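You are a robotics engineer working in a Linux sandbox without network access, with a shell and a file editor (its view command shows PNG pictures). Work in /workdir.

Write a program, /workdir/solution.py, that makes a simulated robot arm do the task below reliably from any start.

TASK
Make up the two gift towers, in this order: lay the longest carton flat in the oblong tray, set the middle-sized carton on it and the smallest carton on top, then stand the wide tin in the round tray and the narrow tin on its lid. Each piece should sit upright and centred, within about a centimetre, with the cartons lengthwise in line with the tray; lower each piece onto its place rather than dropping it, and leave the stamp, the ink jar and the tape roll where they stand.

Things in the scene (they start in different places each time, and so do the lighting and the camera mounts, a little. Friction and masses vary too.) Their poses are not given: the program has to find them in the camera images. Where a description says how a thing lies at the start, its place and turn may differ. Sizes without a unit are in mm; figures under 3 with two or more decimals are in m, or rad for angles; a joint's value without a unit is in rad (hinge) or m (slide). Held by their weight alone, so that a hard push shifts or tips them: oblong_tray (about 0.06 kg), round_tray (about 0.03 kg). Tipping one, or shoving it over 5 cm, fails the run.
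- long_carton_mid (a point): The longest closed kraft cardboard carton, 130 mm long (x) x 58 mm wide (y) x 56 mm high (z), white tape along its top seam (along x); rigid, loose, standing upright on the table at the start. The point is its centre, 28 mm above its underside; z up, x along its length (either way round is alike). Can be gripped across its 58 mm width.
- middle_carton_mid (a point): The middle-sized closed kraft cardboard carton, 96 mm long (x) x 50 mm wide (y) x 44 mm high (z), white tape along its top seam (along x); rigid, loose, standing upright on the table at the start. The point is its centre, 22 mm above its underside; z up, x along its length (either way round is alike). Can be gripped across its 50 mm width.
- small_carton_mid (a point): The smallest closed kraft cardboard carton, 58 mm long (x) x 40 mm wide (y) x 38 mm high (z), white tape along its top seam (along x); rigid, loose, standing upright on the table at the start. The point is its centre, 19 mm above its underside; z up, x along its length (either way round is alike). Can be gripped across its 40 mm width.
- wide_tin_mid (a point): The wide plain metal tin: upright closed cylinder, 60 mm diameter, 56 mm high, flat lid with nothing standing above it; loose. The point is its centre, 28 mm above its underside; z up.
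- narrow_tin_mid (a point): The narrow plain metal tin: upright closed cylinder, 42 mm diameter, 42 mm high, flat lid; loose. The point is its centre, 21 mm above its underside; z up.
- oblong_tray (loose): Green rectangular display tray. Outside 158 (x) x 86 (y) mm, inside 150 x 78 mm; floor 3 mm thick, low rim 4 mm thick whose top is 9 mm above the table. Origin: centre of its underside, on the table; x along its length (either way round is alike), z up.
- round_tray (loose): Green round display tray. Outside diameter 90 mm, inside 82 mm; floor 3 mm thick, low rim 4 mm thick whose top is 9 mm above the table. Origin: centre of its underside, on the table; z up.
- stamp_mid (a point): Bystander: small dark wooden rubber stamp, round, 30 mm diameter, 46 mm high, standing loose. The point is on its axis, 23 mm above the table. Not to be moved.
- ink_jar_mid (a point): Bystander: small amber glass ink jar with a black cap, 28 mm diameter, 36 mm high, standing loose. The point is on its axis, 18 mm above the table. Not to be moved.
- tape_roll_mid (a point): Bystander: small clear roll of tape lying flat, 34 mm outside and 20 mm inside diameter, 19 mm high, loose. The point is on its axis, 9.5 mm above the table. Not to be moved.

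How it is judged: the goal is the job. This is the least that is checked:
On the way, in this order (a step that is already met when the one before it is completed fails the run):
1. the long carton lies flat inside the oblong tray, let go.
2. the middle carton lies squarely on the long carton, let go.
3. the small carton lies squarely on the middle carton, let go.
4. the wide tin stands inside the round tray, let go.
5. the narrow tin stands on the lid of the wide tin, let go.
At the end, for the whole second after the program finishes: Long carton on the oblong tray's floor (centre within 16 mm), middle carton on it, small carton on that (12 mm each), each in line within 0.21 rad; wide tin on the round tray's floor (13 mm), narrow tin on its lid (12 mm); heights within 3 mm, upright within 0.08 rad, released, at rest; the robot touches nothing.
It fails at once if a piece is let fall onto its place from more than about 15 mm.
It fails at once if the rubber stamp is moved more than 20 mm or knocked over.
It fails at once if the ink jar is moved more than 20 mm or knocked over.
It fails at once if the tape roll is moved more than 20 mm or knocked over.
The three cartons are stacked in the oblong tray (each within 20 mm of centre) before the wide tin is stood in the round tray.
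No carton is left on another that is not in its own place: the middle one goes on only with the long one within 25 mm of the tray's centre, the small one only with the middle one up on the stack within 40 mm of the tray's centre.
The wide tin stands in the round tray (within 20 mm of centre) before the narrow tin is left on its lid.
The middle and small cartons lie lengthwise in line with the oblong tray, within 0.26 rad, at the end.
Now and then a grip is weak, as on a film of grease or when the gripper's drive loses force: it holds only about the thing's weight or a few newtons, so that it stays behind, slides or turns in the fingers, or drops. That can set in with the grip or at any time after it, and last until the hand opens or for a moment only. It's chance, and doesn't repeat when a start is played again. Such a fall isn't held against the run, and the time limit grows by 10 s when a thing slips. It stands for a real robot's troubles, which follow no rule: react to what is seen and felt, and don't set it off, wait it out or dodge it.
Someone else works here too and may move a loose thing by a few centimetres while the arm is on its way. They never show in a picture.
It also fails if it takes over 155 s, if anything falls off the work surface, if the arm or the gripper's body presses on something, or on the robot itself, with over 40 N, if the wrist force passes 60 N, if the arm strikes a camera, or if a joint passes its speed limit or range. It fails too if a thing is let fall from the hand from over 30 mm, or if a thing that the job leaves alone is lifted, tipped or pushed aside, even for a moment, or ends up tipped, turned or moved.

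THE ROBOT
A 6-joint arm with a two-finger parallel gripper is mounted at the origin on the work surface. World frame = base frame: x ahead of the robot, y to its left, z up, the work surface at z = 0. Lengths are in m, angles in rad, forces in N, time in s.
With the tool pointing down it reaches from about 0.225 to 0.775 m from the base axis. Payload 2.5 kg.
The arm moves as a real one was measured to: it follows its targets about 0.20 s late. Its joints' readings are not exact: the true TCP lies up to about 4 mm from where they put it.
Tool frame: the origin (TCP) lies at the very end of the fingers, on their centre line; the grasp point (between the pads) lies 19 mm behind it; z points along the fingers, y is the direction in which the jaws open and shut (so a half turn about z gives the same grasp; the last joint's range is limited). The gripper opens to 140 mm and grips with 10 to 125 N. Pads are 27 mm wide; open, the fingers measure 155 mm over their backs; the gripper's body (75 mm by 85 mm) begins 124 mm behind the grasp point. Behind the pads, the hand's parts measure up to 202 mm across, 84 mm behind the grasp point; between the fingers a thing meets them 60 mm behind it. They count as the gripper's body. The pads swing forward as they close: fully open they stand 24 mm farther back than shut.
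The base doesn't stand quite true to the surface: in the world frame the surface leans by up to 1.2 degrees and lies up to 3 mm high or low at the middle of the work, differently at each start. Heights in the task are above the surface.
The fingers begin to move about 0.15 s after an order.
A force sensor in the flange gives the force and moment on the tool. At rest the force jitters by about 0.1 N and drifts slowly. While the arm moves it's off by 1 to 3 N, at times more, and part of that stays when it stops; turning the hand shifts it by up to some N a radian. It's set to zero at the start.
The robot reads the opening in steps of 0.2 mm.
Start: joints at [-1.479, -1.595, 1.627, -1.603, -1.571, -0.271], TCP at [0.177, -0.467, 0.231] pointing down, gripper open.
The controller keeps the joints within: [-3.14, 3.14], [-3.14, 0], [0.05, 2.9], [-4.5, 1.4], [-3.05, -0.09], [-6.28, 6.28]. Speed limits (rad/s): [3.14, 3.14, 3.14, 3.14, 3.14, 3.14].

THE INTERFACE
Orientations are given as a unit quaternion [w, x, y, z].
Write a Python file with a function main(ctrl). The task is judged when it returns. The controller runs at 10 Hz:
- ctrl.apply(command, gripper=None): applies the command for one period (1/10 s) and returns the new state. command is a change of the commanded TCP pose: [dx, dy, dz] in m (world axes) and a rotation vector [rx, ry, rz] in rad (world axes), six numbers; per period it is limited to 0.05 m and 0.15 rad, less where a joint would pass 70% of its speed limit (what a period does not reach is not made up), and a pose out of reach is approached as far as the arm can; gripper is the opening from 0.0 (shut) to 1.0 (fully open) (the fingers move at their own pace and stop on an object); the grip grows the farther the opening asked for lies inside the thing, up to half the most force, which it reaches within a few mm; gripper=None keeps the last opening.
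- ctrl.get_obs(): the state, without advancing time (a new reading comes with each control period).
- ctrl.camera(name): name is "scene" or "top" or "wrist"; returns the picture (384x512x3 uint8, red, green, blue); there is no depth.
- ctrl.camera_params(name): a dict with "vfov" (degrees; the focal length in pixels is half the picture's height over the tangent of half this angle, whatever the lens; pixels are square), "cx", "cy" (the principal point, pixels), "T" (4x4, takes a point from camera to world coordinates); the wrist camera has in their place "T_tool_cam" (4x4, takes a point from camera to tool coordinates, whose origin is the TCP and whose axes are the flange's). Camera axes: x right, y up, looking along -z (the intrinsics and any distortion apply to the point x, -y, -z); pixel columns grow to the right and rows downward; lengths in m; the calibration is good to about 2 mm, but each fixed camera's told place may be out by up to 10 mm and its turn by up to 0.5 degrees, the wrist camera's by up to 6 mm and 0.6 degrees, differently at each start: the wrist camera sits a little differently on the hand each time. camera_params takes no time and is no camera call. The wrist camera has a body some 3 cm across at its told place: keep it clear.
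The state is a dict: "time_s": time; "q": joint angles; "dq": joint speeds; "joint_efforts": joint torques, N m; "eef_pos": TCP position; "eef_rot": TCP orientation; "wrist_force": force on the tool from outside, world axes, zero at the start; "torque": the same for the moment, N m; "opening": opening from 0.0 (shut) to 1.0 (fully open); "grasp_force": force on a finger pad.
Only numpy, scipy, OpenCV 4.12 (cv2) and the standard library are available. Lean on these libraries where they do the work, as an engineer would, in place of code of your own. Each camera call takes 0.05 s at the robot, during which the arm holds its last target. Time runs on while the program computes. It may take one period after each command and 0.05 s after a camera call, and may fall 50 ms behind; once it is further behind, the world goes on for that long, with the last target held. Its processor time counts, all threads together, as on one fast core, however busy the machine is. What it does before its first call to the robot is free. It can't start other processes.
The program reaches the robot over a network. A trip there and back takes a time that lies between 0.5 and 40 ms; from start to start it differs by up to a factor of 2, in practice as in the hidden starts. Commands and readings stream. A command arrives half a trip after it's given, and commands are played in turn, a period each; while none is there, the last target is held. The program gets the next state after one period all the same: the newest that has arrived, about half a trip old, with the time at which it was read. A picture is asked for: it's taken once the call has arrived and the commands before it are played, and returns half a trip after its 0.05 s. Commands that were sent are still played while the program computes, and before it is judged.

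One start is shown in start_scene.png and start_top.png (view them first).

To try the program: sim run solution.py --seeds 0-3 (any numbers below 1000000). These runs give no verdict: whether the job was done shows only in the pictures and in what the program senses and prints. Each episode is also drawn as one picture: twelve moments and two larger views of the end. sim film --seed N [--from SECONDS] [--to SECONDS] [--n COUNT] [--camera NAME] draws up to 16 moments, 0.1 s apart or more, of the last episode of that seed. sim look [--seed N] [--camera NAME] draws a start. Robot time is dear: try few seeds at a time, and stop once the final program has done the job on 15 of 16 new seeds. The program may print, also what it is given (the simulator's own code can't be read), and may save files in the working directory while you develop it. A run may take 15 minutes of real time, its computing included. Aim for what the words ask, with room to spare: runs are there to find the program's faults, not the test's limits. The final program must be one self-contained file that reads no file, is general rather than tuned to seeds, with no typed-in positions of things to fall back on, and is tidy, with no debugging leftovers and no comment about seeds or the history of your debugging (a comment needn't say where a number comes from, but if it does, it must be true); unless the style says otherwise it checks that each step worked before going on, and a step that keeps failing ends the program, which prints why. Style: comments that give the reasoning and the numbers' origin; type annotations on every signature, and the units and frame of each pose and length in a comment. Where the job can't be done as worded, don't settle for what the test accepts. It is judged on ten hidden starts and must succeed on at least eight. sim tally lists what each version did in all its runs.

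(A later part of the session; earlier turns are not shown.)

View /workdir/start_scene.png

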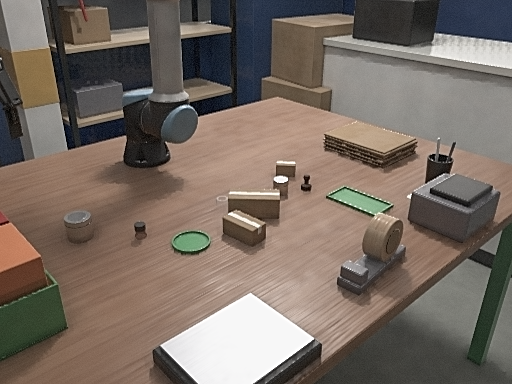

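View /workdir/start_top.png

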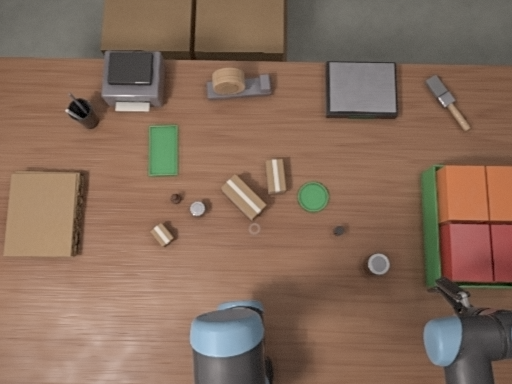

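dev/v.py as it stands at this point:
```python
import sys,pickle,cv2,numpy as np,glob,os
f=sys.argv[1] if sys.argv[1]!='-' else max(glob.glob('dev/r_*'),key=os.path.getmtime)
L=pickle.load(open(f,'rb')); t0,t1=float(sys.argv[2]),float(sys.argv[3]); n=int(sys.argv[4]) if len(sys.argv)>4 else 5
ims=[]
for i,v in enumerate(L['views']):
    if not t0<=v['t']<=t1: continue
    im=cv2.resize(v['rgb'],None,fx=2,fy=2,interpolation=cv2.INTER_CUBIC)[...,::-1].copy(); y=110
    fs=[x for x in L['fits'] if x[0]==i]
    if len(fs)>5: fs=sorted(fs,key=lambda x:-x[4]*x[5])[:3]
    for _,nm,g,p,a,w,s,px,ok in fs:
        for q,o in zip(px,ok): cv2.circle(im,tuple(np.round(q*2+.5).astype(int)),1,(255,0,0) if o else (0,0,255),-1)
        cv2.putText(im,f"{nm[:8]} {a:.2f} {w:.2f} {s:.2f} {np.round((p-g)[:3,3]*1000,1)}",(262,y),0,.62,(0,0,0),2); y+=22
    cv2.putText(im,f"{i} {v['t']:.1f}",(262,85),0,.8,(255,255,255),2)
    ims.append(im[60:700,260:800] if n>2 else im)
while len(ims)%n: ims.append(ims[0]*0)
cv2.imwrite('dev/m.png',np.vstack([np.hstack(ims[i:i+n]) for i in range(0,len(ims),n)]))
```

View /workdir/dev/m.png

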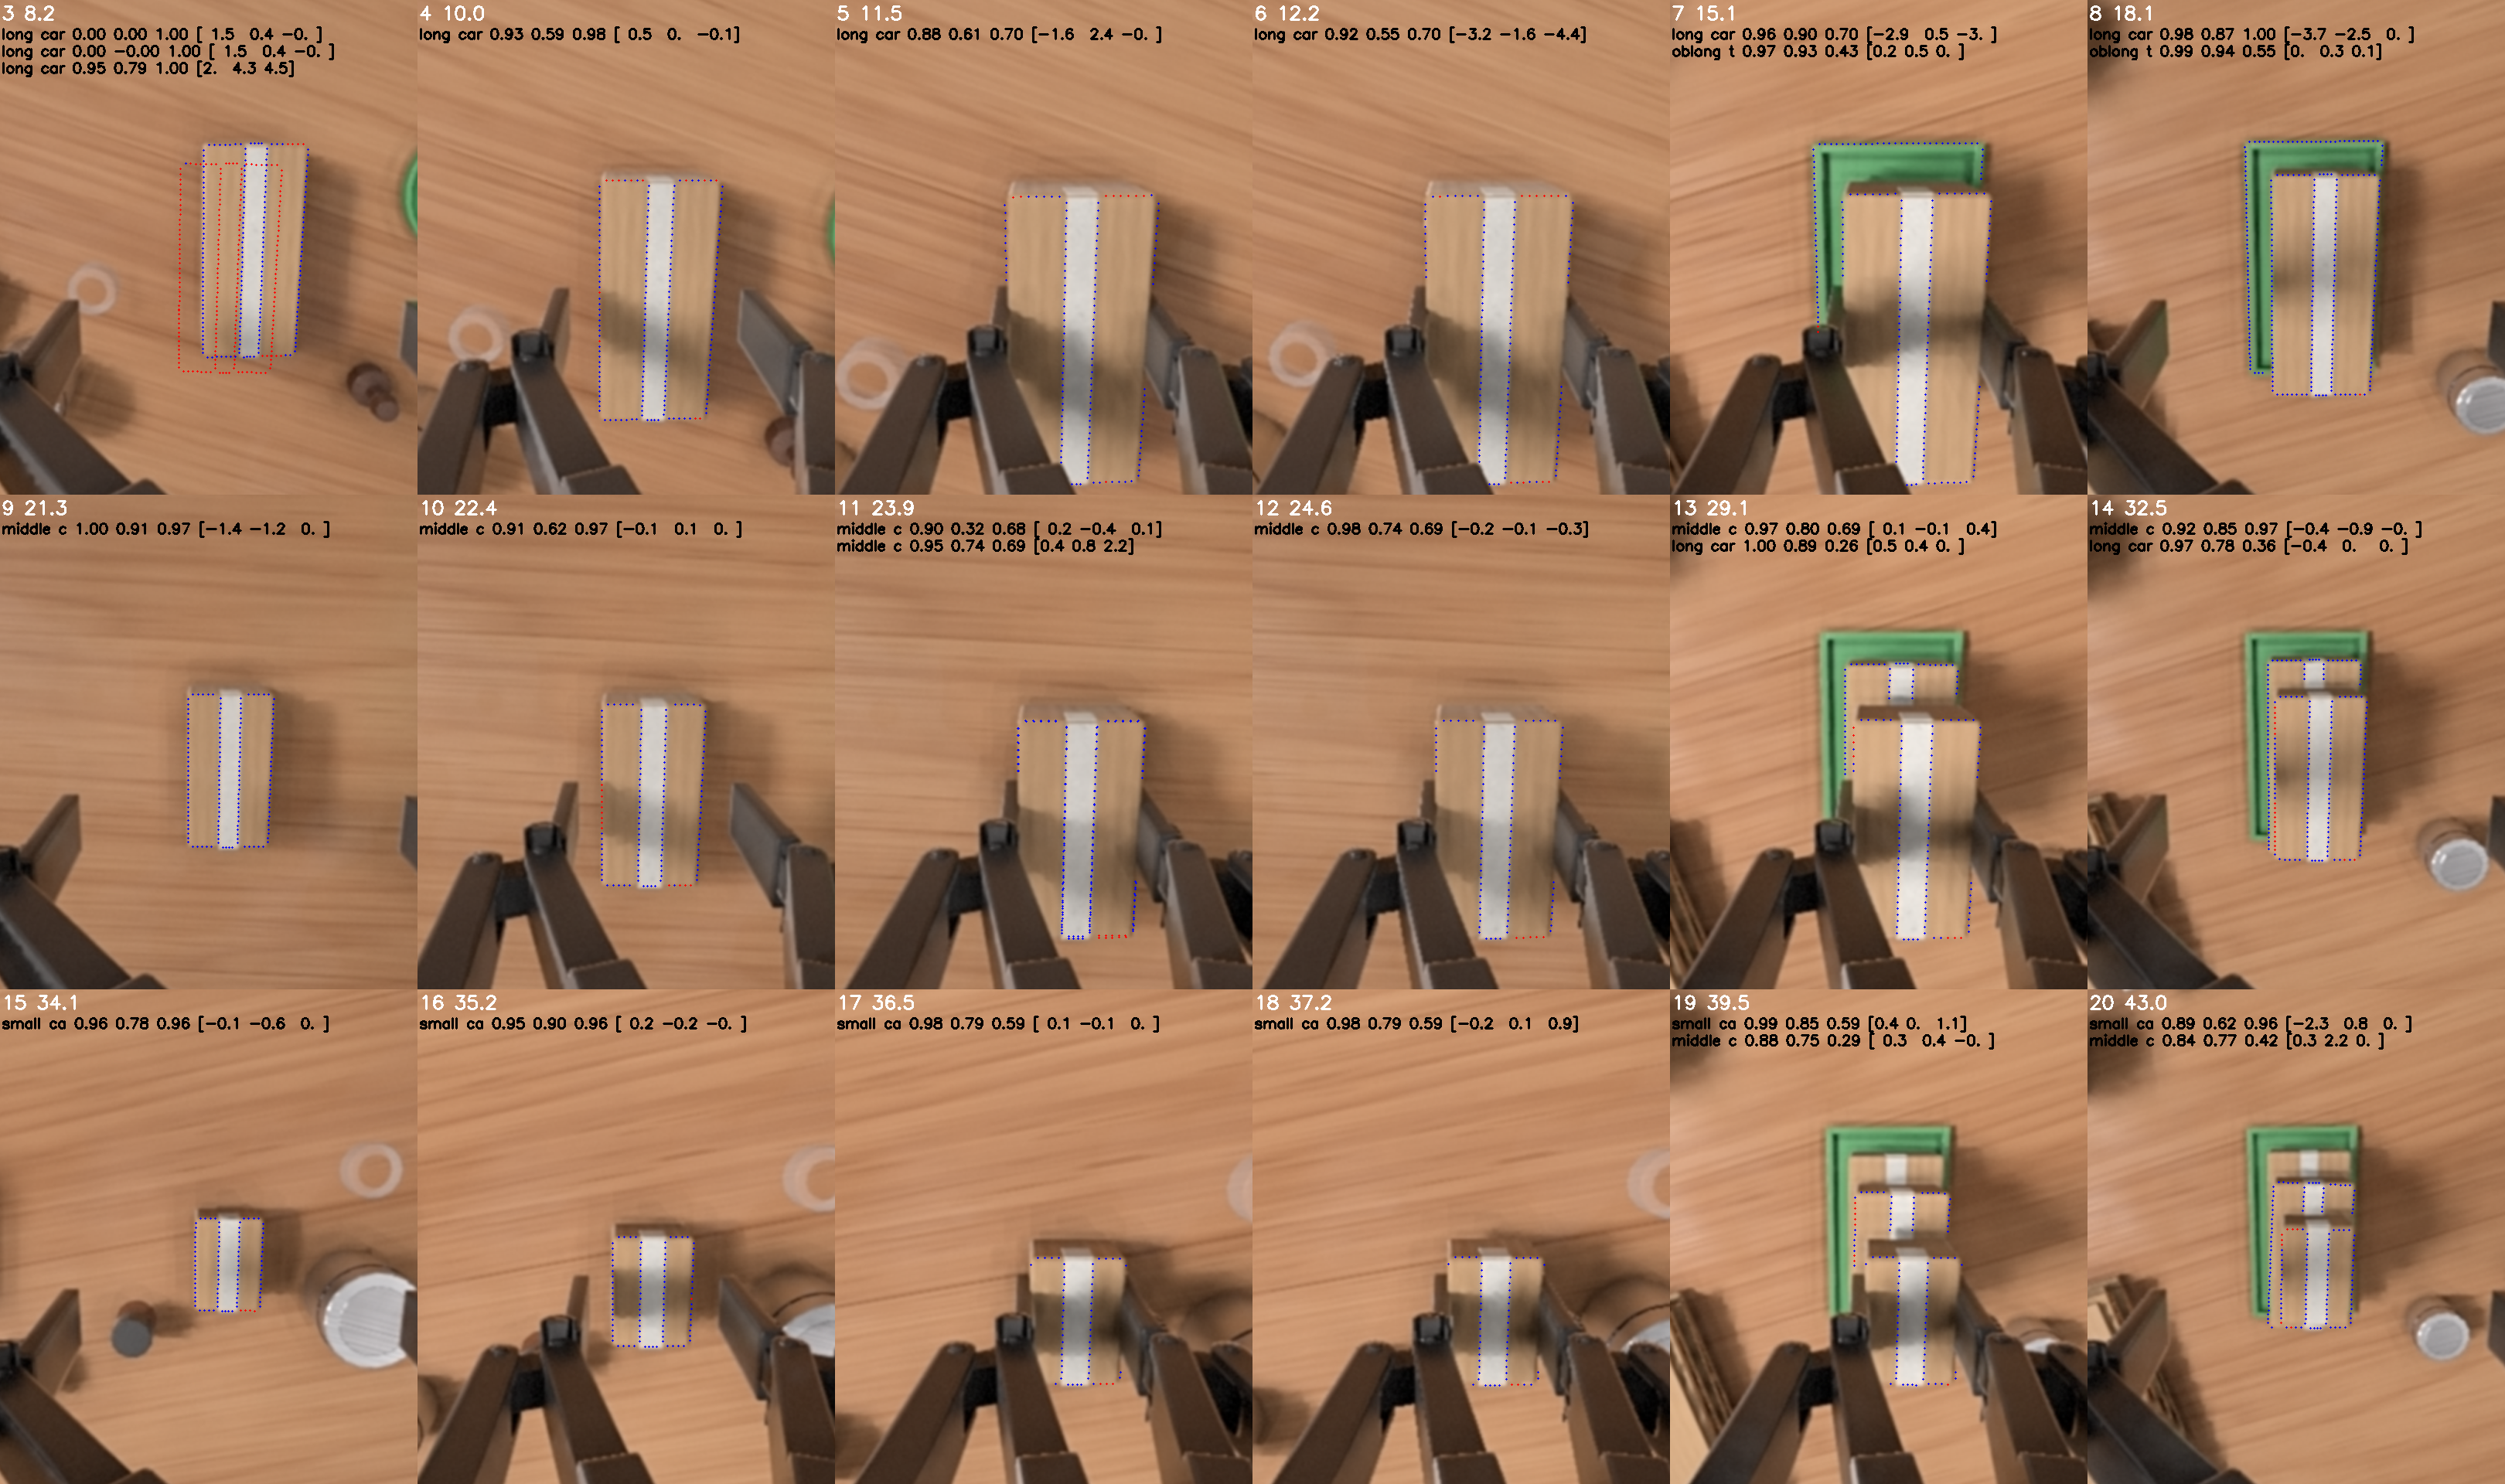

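```bash
cd /workdir; python3 dev/v.py - 44 76 6
```

View /workdir/dev/m.png

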